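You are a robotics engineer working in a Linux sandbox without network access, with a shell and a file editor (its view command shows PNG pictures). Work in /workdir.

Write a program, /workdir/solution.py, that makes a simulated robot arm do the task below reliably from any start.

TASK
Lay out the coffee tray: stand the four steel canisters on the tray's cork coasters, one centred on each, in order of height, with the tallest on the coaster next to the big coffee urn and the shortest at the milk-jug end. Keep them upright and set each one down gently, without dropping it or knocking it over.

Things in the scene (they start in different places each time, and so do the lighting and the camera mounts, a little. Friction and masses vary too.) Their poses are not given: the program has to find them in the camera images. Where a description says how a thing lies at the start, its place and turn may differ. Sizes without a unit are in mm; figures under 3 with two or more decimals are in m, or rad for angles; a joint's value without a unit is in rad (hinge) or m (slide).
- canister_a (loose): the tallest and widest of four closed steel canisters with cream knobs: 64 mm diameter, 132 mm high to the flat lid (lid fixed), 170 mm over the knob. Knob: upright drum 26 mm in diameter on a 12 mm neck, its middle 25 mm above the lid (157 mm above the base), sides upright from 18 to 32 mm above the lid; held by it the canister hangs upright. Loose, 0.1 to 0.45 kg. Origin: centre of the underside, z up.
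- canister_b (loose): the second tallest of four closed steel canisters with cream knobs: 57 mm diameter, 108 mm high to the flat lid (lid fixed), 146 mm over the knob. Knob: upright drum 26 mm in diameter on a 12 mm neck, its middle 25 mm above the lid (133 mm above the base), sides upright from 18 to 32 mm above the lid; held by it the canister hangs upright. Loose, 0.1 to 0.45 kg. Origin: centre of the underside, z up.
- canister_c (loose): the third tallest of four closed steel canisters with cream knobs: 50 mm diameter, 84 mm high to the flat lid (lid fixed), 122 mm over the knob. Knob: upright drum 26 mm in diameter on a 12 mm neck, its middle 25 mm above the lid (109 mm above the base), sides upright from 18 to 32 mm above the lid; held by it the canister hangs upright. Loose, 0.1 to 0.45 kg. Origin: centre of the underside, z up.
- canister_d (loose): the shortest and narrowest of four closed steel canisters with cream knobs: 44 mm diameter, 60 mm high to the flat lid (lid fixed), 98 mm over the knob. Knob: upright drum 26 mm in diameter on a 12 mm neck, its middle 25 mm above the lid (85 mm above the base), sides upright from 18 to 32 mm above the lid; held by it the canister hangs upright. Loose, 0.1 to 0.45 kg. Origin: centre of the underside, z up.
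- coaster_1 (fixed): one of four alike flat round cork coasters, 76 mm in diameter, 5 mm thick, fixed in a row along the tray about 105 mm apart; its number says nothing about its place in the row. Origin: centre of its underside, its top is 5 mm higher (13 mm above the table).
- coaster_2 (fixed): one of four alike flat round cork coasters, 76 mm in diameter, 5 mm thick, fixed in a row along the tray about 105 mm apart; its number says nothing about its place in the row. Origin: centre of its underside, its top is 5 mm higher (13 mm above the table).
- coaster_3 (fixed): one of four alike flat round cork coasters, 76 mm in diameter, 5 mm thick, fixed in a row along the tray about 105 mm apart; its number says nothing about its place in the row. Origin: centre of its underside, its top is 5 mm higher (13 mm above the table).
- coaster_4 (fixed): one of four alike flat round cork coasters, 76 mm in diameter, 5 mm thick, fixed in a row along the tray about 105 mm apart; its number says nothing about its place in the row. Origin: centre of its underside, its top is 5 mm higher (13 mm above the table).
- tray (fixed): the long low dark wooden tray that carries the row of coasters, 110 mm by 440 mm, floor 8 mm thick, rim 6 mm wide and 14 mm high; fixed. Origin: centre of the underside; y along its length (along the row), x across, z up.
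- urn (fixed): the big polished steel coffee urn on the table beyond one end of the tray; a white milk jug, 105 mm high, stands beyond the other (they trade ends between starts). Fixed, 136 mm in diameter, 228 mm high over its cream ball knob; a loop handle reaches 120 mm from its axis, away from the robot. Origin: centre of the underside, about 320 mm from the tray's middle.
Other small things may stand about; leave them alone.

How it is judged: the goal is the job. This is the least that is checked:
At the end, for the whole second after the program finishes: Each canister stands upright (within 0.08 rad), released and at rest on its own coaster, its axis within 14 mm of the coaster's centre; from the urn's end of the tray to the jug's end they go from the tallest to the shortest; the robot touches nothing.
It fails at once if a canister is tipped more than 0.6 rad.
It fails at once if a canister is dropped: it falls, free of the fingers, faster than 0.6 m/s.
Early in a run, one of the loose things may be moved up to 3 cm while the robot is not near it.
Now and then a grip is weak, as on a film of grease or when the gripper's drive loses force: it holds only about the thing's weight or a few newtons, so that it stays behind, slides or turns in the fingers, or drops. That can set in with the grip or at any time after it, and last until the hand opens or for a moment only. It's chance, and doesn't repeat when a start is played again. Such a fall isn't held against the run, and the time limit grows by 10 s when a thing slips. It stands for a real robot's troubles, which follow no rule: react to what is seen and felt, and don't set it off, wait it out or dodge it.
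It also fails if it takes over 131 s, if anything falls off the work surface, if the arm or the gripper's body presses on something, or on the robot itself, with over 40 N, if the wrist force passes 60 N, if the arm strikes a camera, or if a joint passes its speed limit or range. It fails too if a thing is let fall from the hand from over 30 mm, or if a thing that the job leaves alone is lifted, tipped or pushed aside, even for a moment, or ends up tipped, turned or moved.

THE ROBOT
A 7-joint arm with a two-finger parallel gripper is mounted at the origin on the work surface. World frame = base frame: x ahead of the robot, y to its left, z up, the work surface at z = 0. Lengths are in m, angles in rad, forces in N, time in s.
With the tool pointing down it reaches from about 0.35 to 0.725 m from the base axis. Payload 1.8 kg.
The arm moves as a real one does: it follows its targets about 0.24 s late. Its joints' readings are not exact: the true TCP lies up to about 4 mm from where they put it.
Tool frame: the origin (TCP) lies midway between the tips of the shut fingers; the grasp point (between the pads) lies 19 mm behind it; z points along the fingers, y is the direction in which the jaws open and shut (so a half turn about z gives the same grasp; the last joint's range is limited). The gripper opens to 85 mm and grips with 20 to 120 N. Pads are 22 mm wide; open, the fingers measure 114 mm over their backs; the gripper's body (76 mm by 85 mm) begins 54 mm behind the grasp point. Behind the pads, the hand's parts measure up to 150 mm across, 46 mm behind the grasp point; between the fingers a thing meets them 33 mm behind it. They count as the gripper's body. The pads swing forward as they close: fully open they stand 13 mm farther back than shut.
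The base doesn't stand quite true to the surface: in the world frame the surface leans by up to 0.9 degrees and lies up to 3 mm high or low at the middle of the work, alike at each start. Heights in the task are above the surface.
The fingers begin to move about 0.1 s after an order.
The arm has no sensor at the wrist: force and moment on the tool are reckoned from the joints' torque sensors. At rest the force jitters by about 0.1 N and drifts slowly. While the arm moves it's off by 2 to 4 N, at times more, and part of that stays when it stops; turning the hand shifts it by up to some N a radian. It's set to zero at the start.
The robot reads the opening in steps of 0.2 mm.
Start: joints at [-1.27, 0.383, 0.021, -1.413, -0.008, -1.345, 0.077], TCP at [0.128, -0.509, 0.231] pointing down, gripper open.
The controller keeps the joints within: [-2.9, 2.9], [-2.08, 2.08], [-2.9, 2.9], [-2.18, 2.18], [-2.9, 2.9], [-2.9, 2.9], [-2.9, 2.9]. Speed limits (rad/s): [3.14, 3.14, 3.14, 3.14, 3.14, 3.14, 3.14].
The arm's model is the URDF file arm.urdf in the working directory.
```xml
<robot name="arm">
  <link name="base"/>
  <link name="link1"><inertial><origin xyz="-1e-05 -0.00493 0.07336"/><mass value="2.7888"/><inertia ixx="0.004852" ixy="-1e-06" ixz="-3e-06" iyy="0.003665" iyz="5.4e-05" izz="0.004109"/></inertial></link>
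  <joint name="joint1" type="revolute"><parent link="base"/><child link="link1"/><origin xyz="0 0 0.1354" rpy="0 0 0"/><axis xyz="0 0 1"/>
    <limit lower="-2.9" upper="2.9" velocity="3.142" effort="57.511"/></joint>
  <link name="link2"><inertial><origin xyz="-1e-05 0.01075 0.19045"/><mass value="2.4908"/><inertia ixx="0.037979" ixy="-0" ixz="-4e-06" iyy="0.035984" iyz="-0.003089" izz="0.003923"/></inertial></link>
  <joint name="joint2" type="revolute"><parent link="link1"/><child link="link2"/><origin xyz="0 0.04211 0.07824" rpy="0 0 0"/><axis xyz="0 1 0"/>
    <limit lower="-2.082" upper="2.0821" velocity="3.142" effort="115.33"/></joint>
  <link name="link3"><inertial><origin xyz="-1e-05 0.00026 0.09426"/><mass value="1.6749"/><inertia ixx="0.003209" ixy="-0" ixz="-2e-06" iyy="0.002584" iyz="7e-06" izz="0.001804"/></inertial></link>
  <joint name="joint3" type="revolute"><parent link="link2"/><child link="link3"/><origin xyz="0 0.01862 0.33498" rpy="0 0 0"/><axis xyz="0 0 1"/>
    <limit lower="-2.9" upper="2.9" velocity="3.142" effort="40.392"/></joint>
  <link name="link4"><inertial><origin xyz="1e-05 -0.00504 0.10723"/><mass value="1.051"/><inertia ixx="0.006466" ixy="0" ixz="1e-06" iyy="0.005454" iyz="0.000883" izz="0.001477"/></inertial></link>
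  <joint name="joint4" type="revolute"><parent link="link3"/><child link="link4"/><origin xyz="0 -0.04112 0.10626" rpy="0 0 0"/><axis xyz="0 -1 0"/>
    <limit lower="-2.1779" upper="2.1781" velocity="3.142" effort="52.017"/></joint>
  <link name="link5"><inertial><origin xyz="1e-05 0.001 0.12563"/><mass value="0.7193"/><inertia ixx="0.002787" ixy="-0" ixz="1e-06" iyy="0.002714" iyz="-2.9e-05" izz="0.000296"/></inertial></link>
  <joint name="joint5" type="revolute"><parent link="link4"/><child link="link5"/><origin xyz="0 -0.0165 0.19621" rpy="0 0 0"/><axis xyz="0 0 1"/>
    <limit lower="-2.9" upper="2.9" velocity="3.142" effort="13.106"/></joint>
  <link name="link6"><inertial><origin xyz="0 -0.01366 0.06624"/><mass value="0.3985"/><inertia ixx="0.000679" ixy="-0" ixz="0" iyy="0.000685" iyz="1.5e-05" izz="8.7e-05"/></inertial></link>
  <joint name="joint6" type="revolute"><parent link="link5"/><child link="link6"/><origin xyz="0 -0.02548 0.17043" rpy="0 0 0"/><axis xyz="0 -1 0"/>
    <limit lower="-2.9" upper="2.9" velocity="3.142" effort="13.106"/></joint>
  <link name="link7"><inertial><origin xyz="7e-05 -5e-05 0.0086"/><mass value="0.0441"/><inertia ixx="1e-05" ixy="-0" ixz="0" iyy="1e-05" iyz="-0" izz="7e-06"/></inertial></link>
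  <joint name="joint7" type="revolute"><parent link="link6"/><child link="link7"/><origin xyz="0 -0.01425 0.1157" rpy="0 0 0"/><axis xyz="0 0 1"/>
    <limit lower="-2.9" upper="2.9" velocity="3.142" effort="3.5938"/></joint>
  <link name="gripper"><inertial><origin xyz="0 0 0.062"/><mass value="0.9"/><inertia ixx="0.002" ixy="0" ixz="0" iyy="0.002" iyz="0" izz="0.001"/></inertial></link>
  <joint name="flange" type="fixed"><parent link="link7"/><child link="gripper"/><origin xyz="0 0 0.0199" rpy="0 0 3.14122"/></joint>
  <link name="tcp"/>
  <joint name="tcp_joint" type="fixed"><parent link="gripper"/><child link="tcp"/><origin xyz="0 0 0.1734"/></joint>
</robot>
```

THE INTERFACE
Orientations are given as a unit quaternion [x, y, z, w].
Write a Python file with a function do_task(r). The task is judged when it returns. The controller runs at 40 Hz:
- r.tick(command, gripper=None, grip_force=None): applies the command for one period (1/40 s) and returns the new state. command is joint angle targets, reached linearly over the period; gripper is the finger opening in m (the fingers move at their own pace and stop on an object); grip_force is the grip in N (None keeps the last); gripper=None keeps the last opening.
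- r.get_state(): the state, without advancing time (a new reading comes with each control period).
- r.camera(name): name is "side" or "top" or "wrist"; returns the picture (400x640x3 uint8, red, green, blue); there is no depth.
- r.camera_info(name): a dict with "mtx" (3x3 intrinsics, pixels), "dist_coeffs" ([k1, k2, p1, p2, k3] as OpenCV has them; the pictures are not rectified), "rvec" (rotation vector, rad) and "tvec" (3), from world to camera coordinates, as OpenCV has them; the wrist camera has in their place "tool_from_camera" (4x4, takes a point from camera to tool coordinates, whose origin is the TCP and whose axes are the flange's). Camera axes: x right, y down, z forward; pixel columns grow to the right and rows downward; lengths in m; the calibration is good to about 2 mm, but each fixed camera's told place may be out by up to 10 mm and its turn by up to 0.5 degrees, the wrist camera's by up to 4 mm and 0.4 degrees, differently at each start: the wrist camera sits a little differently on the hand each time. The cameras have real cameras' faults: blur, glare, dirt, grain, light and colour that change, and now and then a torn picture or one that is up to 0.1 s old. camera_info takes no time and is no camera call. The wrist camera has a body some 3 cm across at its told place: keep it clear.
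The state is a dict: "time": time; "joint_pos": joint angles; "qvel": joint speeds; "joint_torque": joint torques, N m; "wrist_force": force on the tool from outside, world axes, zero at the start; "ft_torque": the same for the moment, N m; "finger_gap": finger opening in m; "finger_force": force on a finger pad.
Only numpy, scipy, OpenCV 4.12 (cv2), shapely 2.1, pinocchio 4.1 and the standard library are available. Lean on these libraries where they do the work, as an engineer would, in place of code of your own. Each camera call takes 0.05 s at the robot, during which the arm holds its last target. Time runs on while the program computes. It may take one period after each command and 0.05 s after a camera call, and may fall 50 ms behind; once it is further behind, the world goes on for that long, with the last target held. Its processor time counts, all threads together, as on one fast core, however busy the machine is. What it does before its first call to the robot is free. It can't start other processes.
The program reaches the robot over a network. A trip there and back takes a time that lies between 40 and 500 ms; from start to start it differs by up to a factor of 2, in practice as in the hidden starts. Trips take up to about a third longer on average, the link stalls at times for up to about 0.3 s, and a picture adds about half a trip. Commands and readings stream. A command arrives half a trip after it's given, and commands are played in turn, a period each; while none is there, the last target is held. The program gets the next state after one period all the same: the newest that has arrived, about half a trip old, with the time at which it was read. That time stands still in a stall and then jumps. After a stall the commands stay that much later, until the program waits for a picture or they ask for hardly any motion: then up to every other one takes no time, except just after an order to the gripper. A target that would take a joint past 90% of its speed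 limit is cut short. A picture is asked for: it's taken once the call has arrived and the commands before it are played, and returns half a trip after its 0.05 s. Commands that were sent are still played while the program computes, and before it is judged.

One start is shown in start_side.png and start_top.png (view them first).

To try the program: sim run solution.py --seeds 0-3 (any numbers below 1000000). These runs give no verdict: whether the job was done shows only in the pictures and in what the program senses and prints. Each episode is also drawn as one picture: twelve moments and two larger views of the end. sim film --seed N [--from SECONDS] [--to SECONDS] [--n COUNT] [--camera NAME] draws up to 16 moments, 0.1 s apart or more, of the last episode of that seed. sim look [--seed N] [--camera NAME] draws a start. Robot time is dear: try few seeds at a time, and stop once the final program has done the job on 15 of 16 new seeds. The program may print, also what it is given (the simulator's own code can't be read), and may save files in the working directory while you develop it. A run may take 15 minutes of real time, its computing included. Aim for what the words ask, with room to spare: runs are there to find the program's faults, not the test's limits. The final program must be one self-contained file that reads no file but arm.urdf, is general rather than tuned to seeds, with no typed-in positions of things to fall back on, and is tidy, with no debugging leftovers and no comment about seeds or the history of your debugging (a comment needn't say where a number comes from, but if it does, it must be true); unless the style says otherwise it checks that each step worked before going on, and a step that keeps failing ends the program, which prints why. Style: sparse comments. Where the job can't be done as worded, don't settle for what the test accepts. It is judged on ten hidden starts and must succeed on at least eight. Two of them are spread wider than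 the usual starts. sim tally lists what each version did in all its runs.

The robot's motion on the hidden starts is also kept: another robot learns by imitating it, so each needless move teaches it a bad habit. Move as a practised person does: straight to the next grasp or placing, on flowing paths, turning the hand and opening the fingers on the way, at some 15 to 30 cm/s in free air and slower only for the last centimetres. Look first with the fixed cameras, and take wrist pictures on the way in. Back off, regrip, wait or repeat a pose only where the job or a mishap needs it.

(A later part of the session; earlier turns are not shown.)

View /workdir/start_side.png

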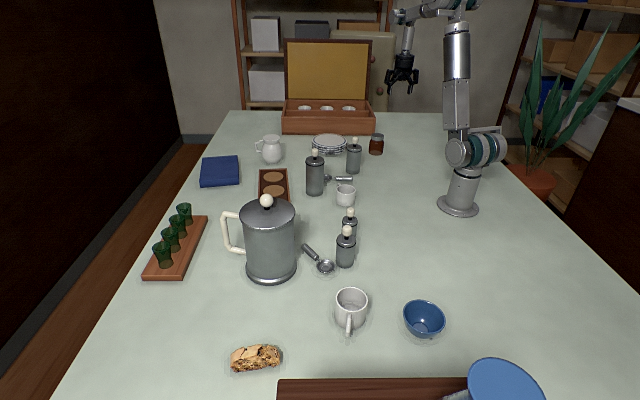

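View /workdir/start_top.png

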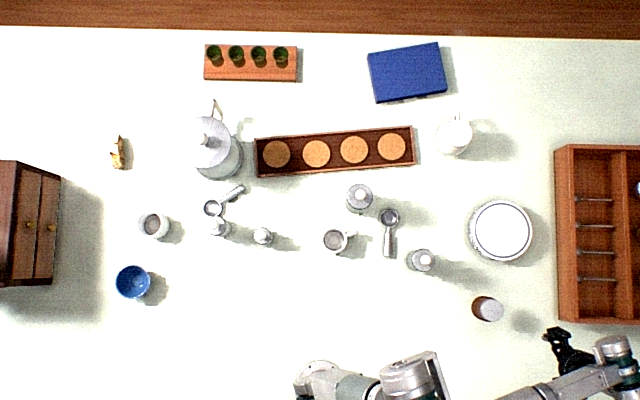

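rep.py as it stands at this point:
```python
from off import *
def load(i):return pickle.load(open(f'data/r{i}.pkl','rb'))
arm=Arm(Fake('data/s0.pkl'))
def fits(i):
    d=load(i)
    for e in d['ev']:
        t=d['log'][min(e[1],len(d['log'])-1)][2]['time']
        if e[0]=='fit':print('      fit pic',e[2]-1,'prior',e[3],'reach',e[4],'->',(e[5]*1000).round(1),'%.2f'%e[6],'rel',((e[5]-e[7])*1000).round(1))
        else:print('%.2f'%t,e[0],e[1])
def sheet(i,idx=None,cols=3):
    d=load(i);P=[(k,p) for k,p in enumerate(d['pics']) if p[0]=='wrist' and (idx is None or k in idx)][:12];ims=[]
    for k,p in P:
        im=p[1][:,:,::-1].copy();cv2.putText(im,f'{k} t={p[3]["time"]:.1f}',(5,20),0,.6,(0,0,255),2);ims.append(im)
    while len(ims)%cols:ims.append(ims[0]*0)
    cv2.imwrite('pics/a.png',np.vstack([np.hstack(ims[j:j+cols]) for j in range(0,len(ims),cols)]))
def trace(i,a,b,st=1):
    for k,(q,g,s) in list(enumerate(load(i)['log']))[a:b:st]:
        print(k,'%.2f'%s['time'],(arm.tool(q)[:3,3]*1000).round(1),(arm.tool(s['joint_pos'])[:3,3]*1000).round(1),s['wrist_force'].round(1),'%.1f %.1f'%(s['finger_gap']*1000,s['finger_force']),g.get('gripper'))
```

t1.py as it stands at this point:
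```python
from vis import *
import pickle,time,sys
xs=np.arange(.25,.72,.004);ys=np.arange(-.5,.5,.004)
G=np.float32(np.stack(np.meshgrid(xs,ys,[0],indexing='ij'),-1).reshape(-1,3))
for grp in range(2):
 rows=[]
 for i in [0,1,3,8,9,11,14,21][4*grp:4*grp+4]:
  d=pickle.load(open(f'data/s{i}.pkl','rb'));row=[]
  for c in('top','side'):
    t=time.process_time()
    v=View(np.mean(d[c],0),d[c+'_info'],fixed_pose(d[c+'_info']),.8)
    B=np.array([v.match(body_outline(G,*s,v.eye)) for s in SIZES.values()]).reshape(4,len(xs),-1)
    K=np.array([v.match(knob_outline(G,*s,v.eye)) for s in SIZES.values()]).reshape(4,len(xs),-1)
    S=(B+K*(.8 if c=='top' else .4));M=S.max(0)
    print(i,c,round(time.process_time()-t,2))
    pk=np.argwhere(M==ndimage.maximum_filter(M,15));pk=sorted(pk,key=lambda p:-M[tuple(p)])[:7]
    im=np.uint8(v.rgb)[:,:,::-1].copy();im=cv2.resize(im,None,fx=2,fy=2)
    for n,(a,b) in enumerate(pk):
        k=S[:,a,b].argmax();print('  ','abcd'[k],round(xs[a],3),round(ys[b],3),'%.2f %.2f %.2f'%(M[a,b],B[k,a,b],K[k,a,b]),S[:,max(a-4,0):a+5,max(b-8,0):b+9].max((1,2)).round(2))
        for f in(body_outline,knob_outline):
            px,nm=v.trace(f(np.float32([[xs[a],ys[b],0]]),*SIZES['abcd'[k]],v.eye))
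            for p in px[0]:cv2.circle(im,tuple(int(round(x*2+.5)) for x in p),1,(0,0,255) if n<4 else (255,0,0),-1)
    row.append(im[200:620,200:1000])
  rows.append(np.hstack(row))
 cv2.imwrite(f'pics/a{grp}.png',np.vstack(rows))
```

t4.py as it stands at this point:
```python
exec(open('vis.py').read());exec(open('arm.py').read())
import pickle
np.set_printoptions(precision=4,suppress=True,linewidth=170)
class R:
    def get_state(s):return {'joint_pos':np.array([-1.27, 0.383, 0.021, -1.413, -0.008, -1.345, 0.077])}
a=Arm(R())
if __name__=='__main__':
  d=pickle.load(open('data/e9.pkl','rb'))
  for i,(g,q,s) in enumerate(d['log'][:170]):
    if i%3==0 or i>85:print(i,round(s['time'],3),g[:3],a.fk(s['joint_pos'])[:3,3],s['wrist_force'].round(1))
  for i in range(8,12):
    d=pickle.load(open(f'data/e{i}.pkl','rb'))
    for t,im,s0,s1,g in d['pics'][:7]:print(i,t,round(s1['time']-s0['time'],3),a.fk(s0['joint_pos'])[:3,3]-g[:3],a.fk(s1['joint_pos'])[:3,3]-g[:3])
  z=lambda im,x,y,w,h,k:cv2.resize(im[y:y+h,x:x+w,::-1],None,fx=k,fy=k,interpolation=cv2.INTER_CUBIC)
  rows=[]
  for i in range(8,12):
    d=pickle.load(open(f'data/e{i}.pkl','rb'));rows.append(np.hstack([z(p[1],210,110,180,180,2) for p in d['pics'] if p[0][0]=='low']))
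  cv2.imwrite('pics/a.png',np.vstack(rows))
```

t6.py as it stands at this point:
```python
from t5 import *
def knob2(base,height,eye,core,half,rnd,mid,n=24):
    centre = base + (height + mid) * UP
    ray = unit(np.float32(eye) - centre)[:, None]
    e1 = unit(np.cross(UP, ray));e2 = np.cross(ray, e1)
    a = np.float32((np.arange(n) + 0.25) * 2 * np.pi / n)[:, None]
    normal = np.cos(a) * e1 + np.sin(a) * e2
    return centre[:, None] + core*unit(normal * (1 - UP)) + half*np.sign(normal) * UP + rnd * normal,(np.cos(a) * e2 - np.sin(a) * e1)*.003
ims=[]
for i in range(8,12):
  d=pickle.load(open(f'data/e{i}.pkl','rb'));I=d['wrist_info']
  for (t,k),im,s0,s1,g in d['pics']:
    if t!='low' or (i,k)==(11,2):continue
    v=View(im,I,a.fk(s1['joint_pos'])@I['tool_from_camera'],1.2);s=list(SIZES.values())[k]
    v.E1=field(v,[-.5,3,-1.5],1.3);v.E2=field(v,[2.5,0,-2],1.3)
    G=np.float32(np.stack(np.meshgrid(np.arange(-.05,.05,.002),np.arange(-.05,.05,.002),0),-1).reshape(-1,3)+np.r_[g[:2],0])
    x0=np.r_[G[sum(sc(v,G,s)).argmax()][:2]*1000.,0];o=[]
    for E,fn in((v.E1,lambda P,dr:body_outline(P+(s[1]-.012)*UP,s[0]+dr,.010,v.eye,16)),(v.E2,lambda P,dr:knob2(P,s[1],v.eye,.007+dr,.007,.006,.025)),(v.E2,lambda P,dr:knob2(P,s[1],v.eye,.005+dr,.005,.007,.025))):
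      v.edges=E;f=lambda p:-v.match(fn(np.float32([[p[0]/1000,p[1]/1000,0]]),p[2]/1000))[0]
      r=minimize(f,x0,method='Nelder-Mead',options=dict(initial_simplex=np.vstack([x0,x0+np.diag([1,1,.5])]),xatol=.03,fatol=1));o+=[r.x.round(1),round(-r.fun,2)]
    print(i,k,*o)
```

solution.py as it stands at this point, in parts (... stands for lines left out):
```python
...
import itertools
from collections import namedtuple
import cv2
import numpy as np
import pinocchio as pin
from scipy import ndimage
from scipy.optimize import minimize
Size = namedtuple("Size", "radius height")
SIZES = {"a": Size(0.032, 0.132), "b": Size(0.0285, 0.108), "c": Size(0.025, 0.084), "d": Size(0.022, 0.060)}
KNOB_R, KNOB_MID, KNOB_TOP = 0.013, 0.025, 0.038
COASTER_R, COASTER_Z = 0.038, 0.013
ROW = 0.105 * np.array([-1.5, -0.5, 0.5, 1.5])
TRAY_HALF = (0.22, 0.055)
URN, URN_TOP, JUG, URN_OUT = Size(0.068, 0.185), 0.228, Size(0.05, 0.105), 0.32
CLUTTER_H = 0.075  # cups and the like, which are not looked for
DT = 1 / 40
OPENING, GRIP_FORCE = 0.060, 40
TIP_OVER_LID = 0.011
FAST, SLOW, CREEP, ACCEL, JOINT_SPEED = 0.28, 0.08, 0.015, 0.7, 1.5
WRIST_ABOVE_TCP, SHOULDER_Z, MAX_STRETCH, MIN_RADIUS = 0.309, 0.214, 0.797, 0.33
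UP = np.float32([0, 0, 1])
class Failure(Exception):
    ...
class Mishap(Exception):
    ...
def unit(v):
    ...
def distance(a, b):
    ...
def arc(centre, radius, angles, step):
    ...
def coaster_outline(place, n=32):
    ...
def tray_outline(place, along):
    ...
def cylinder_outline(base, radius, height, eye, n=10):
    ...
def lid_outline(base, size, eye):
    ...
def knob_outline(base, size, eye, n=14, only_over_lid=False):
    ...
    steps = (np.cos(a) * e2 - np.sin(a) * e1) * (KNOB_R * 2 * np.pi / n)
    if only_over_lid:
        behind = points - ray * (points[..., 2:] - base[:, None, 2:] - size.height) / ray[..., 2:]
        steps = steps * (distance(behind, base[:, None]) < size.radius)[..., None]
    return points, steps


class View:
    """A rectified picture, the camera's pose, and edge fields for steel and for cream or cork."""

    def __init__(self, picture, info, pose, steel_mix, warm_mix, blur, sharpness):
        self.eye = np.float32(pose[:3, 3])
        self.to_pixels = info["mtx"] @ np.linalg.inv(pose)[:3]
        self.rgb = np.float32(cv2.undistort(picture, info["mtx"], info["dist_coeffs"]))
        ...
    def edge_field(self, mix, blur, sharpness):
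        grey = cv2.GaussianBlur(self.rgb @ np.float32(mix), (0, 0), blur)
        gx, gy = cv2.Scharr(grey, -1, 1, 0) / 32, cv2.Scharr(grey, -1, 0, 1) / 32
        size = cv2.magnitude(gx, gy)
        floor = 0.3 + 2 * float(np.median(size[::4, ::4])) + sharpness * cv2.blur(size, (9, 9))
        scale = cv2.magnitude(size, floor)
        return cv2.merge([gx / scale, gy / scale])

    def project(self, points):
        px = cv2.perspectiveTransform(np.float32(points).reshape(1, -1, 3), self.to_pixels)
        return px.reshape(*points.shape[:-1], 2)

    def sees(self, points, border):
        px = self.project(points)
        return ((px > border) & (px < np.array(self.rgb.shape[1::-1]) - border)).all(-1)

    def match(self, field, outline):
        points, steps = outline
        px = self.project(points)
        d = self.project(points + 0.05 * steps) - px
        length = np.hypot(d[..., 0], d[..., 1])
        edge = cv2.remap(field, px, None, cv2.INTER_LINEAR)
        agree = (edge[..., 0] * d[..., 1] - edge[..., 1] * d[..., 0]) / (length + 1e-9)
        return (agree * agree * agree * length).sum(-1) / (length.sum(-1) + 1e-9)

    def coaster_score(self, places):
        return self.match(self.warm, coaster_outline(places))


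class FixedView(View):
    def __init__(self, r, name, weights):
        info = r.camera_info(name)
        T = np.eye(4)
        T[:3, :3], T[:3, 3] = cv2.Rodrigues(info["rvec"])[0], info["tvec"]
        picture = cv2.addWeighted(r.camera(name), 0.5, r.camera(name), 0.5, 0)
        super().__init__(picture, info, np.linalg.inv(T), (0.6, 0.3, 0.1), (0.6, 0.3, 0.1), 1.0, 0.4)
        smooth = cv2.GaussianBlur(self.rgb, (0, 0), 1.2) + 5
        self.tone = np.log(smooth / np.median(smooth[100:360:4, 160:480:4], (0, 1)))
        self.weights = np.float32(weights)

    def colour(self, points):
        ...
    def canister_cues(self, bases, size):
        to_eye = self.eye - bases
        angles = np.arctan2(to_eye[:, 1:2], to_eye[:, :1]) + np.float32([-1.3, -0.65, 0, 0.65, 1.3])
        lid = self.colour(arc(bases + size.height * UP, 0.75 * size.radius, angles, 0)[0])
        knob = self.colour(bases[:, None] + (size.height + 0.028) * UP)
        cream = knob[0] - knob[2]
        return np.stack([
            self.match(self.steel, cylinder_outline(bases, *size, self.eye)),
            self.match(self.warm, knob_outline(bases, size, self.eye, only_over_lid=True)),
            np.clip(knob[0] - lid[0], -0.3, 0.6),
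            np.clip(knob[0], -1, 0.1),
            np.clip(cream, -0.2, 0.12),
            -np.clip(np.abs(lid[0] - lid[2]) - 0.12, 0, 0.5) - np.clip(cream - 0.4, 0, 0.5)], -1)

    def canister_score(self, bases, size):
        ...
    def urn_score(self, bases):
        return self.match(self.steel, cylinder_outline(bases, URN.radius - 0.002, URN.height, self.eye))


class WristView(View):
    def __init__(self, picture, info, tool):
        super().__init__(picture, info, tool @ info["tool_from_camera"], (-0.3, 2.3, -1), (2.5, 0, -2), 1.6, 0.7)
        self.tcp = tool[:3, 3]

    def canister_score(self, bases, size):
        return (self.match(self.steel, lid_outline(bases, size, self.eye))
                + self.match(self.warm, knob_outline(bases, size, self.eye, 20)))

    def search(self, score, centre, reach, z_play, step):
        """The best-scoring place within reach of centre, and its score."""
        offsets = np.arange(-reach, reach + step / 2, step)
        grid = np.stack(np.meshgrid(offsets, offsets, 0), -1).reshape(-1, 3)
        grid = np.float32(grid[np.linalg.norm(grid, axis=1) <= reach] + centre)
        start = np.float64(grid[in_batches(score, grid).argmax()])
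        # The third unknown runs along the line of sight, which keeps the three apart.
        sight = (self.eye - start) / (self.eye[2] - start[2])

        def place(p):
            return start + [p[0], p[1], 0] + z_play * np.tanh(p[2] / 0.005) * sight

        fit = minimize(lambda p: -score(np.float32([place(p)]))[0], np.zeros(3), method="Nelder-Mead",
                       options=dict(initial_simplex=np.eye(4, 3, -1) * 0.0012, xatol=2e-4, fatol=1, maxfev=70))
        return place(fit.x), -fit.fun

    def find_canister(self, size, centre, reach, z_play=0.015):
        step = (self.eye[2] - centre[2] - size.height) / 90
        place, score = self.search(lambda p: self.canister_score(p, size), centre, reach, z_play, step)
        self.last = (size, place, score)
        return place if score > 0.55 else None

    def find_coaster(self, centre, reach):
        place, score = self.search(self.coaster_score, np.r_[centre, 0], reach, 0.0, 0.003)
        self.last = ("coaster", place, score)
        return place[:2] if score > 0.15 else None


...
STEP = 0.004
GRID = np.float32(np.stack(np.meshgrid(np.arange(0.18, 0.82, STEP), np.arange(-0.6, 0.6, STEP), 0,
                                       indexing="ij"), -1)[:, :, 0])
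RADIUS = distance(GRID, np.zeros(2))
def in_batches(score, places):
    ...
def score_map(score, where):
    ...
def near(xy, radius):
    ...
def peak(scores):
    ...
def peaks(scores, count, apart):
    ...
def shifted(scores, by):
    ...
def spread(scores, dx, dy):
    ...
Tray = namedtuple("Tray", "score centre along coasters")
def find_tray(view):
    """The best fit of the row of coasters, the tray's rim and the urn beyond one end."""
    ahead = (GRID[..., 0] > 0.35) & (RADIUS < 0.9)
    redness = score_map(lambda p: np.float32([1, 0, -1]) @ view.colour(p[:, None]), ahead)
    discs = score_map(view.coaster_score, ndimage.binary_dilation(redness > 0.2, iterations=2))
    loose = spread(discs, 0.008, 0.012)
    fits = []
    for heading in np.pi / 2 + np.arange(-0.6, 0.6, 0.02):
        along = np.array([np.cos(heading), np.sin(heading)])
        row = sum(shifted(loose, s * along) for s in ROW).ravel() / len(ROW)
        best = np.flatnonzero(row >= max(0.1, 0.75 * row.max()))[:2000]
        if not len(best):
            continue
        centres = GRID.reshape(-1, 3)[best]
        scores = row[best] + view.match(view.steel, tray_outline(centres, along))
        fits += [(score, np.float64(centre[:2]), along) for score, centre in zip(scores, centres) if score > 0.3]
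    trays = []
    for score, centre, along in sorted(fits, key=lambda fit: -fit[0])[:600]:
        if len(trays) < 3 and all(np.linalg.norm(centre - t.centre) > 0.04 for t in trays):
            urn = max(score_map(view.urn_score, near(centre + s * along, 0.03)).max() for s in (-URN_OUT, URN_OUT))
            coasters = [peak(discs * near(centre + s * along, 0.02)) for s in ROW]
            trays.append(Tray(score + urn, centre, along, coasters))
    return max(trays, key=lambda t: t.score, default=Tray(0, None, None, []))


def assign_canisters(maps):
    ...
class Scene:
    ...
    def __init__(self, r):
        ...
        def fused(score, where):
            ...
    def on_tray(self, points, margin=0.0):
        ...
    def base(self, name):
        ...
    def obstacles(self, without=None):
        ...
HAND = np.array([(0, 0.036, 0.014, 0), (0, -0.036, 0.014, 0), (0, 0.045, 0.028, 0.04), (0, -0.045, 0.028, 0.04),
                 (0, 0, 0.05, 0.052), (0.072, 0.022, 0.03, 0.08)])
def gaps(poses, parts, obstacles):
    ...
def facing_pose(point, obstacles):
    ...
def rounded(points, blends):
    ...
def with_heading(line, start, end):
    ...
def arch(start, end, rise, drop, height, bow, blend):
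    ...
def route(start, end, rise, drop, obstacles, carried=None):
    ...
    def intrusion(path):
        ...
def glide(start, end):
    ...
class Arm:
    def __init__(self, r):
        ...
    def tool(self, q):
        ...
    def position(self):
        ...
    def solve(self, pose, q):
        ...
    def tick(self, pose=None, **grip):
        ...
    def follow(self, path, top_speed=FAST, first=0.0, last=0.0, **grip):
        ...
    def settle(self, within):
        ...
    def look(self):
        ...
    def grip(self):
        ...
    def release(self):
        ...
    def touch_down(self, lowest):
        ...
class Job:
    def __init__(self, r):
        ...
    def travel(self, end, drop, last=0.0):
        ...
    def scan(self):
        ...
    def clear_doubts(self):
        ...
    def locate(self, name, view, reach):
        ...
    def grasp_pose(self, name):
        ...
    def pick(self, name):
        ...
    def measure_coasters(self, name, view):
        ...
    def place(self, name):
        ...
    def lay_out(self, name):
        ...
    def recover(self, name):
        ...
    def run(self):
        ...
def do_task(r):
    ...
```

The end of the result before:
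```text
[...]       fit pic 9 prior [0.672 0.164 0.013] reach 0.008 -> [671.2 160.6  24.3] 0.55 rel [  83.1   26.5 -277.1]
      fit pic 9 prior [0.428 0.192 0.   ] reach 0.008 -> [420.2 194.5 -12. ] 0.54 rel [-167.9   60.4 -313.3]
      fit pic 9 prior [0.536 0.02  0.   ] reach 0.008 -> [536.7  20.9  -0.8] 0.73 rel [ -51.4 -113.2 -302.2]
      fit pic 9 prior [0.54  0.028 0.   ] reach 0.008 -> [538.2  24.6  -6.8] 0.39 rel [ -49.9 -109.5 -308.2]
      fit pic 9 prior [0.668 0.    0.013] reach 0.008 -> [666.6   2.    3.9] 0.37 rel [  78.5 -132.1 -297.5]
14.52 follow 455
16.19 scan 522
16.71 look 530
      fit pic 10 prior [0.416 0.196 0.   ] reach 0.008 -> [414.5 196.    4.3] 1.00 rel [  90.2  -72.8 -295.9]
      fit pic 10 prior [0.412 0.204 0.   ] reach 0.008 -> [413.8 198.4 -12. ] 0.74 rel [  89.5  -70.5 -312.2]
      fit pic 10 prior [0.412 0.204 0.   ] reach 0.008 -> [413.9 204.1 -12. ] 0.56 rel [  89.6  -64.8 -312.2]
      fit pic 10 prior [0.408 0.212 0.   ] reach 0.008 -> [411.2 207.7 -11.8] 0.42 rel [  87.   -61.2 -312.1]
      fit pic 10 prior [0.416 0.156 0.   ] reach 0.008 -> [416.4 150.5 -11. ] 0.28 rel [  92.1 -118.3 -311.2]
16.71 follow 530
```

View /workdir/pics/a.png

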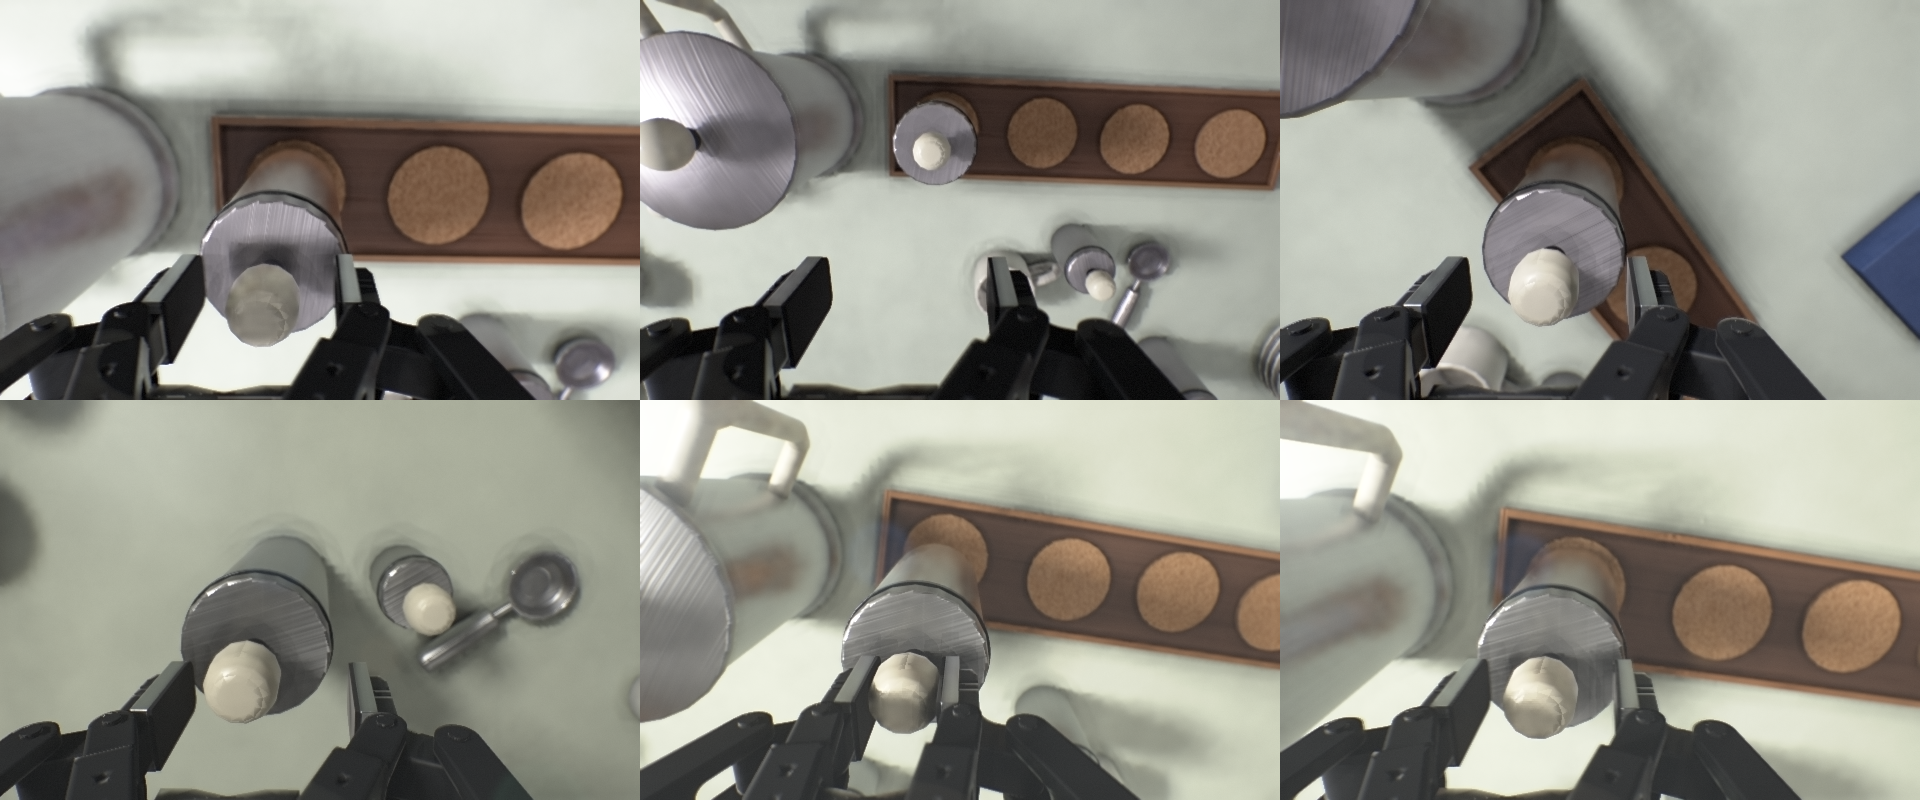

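```bash
cd /workdir; python - <<'E'
s=open('solution.py').read()
a=s.index("class View:");b=s.index("    def project")
s=s[:a]+'''def gradient(rgb, mix, blur):
    grey = cv2.GaussianBlur(rgb @ np.float32(mix), (0, 0), blur)
    return cv2.Scharr(grey, -1, 1, 0, scale=1 / 32), cv2.Scharr(grey, -1, 0, 1, scale=1 / 32)


def edge_field(gx, gy, sharpness):
    """Gradients that saturate at unit length where they stand out from noise and their surroundings."""
    size = cv2.magnitude(gx, gy)
    floor = 0.3 + 2 * float(np.median(size[::4, ::4])) + sharpness * cv2.blur(size, (9, 9))
    scale = cv2.magnitude(size, floor)
    return cv2.merge([gx / scale, gy / scale])


class View:
    """A rectified picture and the pose of its camera."""

    def __init__(self, picture, info, pose):
        self.eye = np.float32(pose[:3, 3])
        self.to_pixels = info["mtx"] @ np.linalg.inv(pose)[:3]
        self.rgb = np.float32(cv2.undistort(picture, info["mtx"], info["dist_coeffs"]))

'''+s[b:]
a=s.index("    def match(");b=s.index("class FixedView")
s=s[:a]+'''    def match(self, outline, *fields, signed=True):
        """How well the outline runs along edges, up to 1."""
        points, steps = outline
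        px = self.project(points)
        d = self.project(points + 0.05 * steps) - px
        length = np.hypot(d[..., 0], d[..., 1])
        edges = [cv2.remap(field, px, None, cv2.INTER_LINEAR) for field in fields]
        agree = np.array([e[..., 0] * d[..., 1] - e[..., 1] * d[..., 0] for e in edges]) / (length + 1e-9)
        agree = (agree if signed else np.abs(agree)).max(0)
        return (agree * agree * agree * length).sum(-1) / (length.sum(-1) + 1e-9)

    def coaster_score(self, places):
        return self.match(coaster_outline(places), self.warm)


'''+s[b:]
s=s.replace('''np.linalg.inv(T), (0.6, 0.3, 0.1), (0.6, 0.3, 0.1), 1.0, 0.4)
''','''np.linalg.inv(T))
        self.warm = edge_field(*gradient(self.rgb, (0.6, 0.3, 0.1), 1.0), 0.4)
''')
s=s.replace("self.match(self.steel, cylinder_outline(bases, *size, self.eye))","self.match(cylinder_outline(bases, *size, self.eye), self.warm)")
s=s.replace("self.match(self.warm, knob_outline(bases, size, self.eye, only_over_lid=True))","self.match(knob_outline(bases, size, self.eye, only_over_lid=True), self.warm)")
s=s.replace("self.match(self.steel, cylinder_outline(bases, URN.radius - 0.002, URN.height, self.eye))","self.match(cylinder_outline(bases, URN.radius - 0.002, URN.height, self.eye), self.warm)")
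s=s.replace("view.match(view.steel, tray_outline(centres, along))","view.match(tray_outline(centres, along), view.warm)")
s=s.replace('''tool @ info["tool_from_camera"], (-0.3, 2.3, -1), (2.5, 0, -2), 1.6, 0.7)
''','''tool @ info["tool_from_camera"])
        self.grey = edge_field(*gradient(self.rgb, (-0.3, 2.3, -1), 1.6), 0.7)
        self.warm = edge_field(*gradient(self.rgb, (2.5, 0, -2), 1.6), 0.7)
''')
a=s.index("        return (self.match(self.steel, lid_outline");b=s.index("    def search")
s=s[:a]+'''        return (self.match(lid_outline(bases, size, self.eye), self.grey, self.warm, signed=False)
                + 0.5 * self.match(knob_outline(bases, size, self.eye, 20), self.grey, self.warm, signed=False)
                + 0.5 * self.match(knob_outline(bases, size, self.eye, 20, only_over_lid=True), self.warm))

'''+s[b:]
s=s.replace('''        self.last = (size, place, score)
''','').replace('''        self.last = ("coaster", place, score)
''','')
open('solution.py','w').write(s)
E
cat > t9.py <<'E'
from rep import *
def test(tag,im,I,q,c,reach=.03):
    v=WristView(im,I,arm.tool(q));o=[];t=time.process_time()
    for n,z in SIZES.items():
        p,s=v.search(lambda p:v.canister_score(p,z),np.array(c),reach,.012,(v.eye[2]-c[2]-z.height)/90);o.append((s,n,p))
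    b=max(o,key=lambda x:x[0]);P=np.float32([b[2]]);z=SIZES[b[1]]
    print(tag,np.array([x[0] for x in o]).round(2),b[1],(b[2]*1000).round(1),'%.2f %.2f %.2f'%(v.match(lid_outline(P,z,v.eye),v.grey,v.warm,signed=False)[0],v.match(knob_outline(P,z,v.eye,20),v.grey,v.warm,signed=False)[0],v.match(knob_outline(P,z,v.eye,20,True),v.warm)[0]),round(time.process_time()-t,2))
for i in range(8,12):
  d=pickle.load(open(f'data/e{i}.pkl','rb'))
  for (t,k),im,s0,s1,g in d['pics']:
    if t in('high','low'):test(f'{i} {t} {k}',im,d['wrist_info'],s1['joint_pos'],np.r_[g[:2],0],.05)
for i,k,c in((3,5,(.38,.164,0)),(3,8,(.38,.164,0)),(3,15,(.607,.038,.067)),(3,16,(.63,.046,.013)),(3,17,(.63,.046,.013)),(3,19,(.63,.046,.013)),(2,7,(.657,.156,.08)),(2,8,(.669,.153,.013)),(2,9,(.669,.153,.013)),(3,17,(.45,-.03,0)),(3,17,(.63,-.07,.013)),(3,6,(.45,-.03,0)),(3,6,(.33,.29,0))):
    d=load(i);p=d['pics'][k];test(f'r{i} {k}',p[1],d['wrist_info'],(p[2]['joint_pos']+p[3]['joint_pos'])/2,c)
E
OMP_NUM_THREADS=1 python t9.py
```

```text
8 high 1 [0.68 1.22 0.8  0.75] b [ 344.7 -293.9    4.9] 0.63 0.59 0.59 0.1
8 low 1 [0.58 1.27 0.76 0.59] b [ 343.6 -294.     3.2] 0.66 0.61 0.61 0.11
8 high 2 [0.43 0.69 1.23 0.93] c [444.  -19.6   4.9] 0.63 0.60 0.60 0.11
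8 low 2 [0.37 0.6  1.23 0.83] c [443.2 -19.2   1.5] 0.63 0.60 0.60 0.12
8 high 0 [1.19 0.71 0.61 0.78] a [522.8  55.4   2.4] 0.61 0.58 0.57 0.11
8 low 0 [1.19 0.57 0.6  0.79] a [522.5  55.2   2. ] 0.61 0.58 0.57 0.12
8 high 3 [0.37 0.46 0.79 1.04] d [374.  364.7   3.3] 0.46 0.58 0.58 0.11
8 low 3 [0.26 0.4  0.64 1.09] d [373.5 364.1   2. ] 0.55 0.54 0.54 0.11
9 high 1 [0.71 1.14 0.9  0.67] b [ 443.3 -213.2    1.7] 0.54 0.61 0.60 0.09
9 low 1 [0.65 1.17 0.79 0.44] b [ 442.7 -212.7    2.2] 0.53 0.65 0.64 0.12
9 high 0 [1.18 0.73 0.69 0.73] a [532.1 -23.1   3.5] 0.59 0.60 0.59 0.08
9 low 0 [1.16 0.65 0.51 0.49] a [530.6 -23.2   1.9] 0.54 0.62 0.62 0.1
9 high 2 [0.52 0.67 1.04 0.87] c [479.3 125.7   1.5] 0.45 0.59 0.58 0.1
9 low 2 [0.35 0.59 1.07 0.7 ] c [479.2 125.5   3.5] 0.50 0.57 0.57 0.09
9 high 3 [0.36 0.51 0.85 1.  ] d [359.8 282.3   2.5] 0.42 0.59 0.58 0.1
9 low 3 [0.29 0.41 0.67 1.07] d [359.  281.4   2. ] 0.50 0.55 0.60 0.09
10 high 3 [0.38 0.46 0.74 1.18] d [ 364.2 -220.1   -0.7] 0.55 0.63 0.63 0.11
10 low 3 [0.38 0.45 0.71 1.13] d [ 349.5 -210.    -1. ] 0.55 0.59 0.57 0.11
10 high 0 [1.1  0.78 0.58 0.76] a [ 470.  -103.4    0.7] 0.51 0.59 0.59 0.1
10 low 0 [1.13 0.74 0.5  0.83] a [ 469.5 -103.4   -0.5] 0.51 0.63 0.62 0.11
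10 high 2 [0.57 0.68 1.28 0.85] c [491.1 179.5   2.2] 0.65 0.64 0.64 0.11
10 low 2 [0.5  0.53 1.23 0.84] c [490.2 178.7  -2.2] 0.63 0.61 0.60 0.11
10 high 1 [0.66 1.3  0.88 0.79] b [399.4 206.4   1.2] 0.67 0.64 0.63 0.1
10 low 1 [0.45 1.33 0.89 0.66] b [399.1 205.7  -0.4] 0.68 0.66 0.65 0.1
11 high 1 [0.61 1.11 0.77 0.72] b [ 429.4 -195.5    5.3] 0.56 0.55 0.55 0.11
11 low 1 [0.53 1.18 0.82 0.57] b [ 429.  -194.8    2.1] 0.60 0.58 0.58 0.11
11 high 3 [0.31 0.4  0.71 1.03] d [427.7 -54.6   1.1] 0.45 0.57 0.57 0.1
11 low 3 [0.3  0.38 0.49 1.03] d [427.5 -54.    1.8] 0.51 0.52 0.51 0.11
11 high 2 [0.23 0.32 0.48 0.43] c [364.1 198.6  -6.7] 0.39 0.25 -0.07 0.08
11 low 2 [0.26 0.32 0.37 0.43] d [362.8 194.4   0. ] 0.39 0.14 -0.06 0.1
11 high 0 [1.19 0.77 0.66 0.73] a [386.9 253.4  -0.8] 0.56 0.63 0.63 0.08
11 low 0 [1.23 0.65 0.66 0.6 ] a [386.6 253.2   0.1] 0.61 0.63 0.62 0.1
r3 5 [0.98 0.53 0.34 0.31] a [378.7 164.    3.6] 0.50 0.62 0.34 0.08
r3 8 [1.12 0.63 0.46 0.33] a [378.9 164.2   3.8] 0.62 0.63 0.36 0.08
r3 15 [0.74 0.36 0.46 0.32] a [605.8  37.3  69.1] 0.40 0.54 0.14 0.08
r3 16 [0.69 0.52 0.44 0.3 ] a [628.9  45.8  14.8] 0.35 0.51 0.17 0.09
r3 17 [1.16 0.62 0.56 0.71] a [629.9  46.1  10.4] 0.59 0.57 0.57 0.08
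r3 19 [1.07 0.6  0.42 0.36] a [629.4  45.8  14.7] 0.55 0.56 0.48 0.08
r2 7 [0.69 0.44 0.52 0.28] a [657.  155.4  81. ] 0.35 0.49 0.19 0.1
r2 8 [0.81 0.57 0.43 0.29] a [668.3 154.8  11.3] 0.36 0.62 0.28 0.09
r2 9 [1.16 0.71 0.56 0.66] a [670.1 156.    2.7] 0.58 0.58 0.57 0.1
r3 17 [0.22 0.32 0.38 0.44] d [465.2 -37.5   3.2] 0.32 0.10 0.12 0.1
r3 17 [0.42 0.66 0.4  0.4 ] b [640.6 -43.5   1.9] 0.66 0.03 -0.03 0.1
r3 6 [0.37 0.53 0.66 0.47] c [456.3 -15.4  12. ] 0.56 0.10 0.08 0.08
r3 6 [0.28 0.54 0.66 0.8 ] d [344.8 286.4   9.2] 0.27 0.54 0.52 0.09
```

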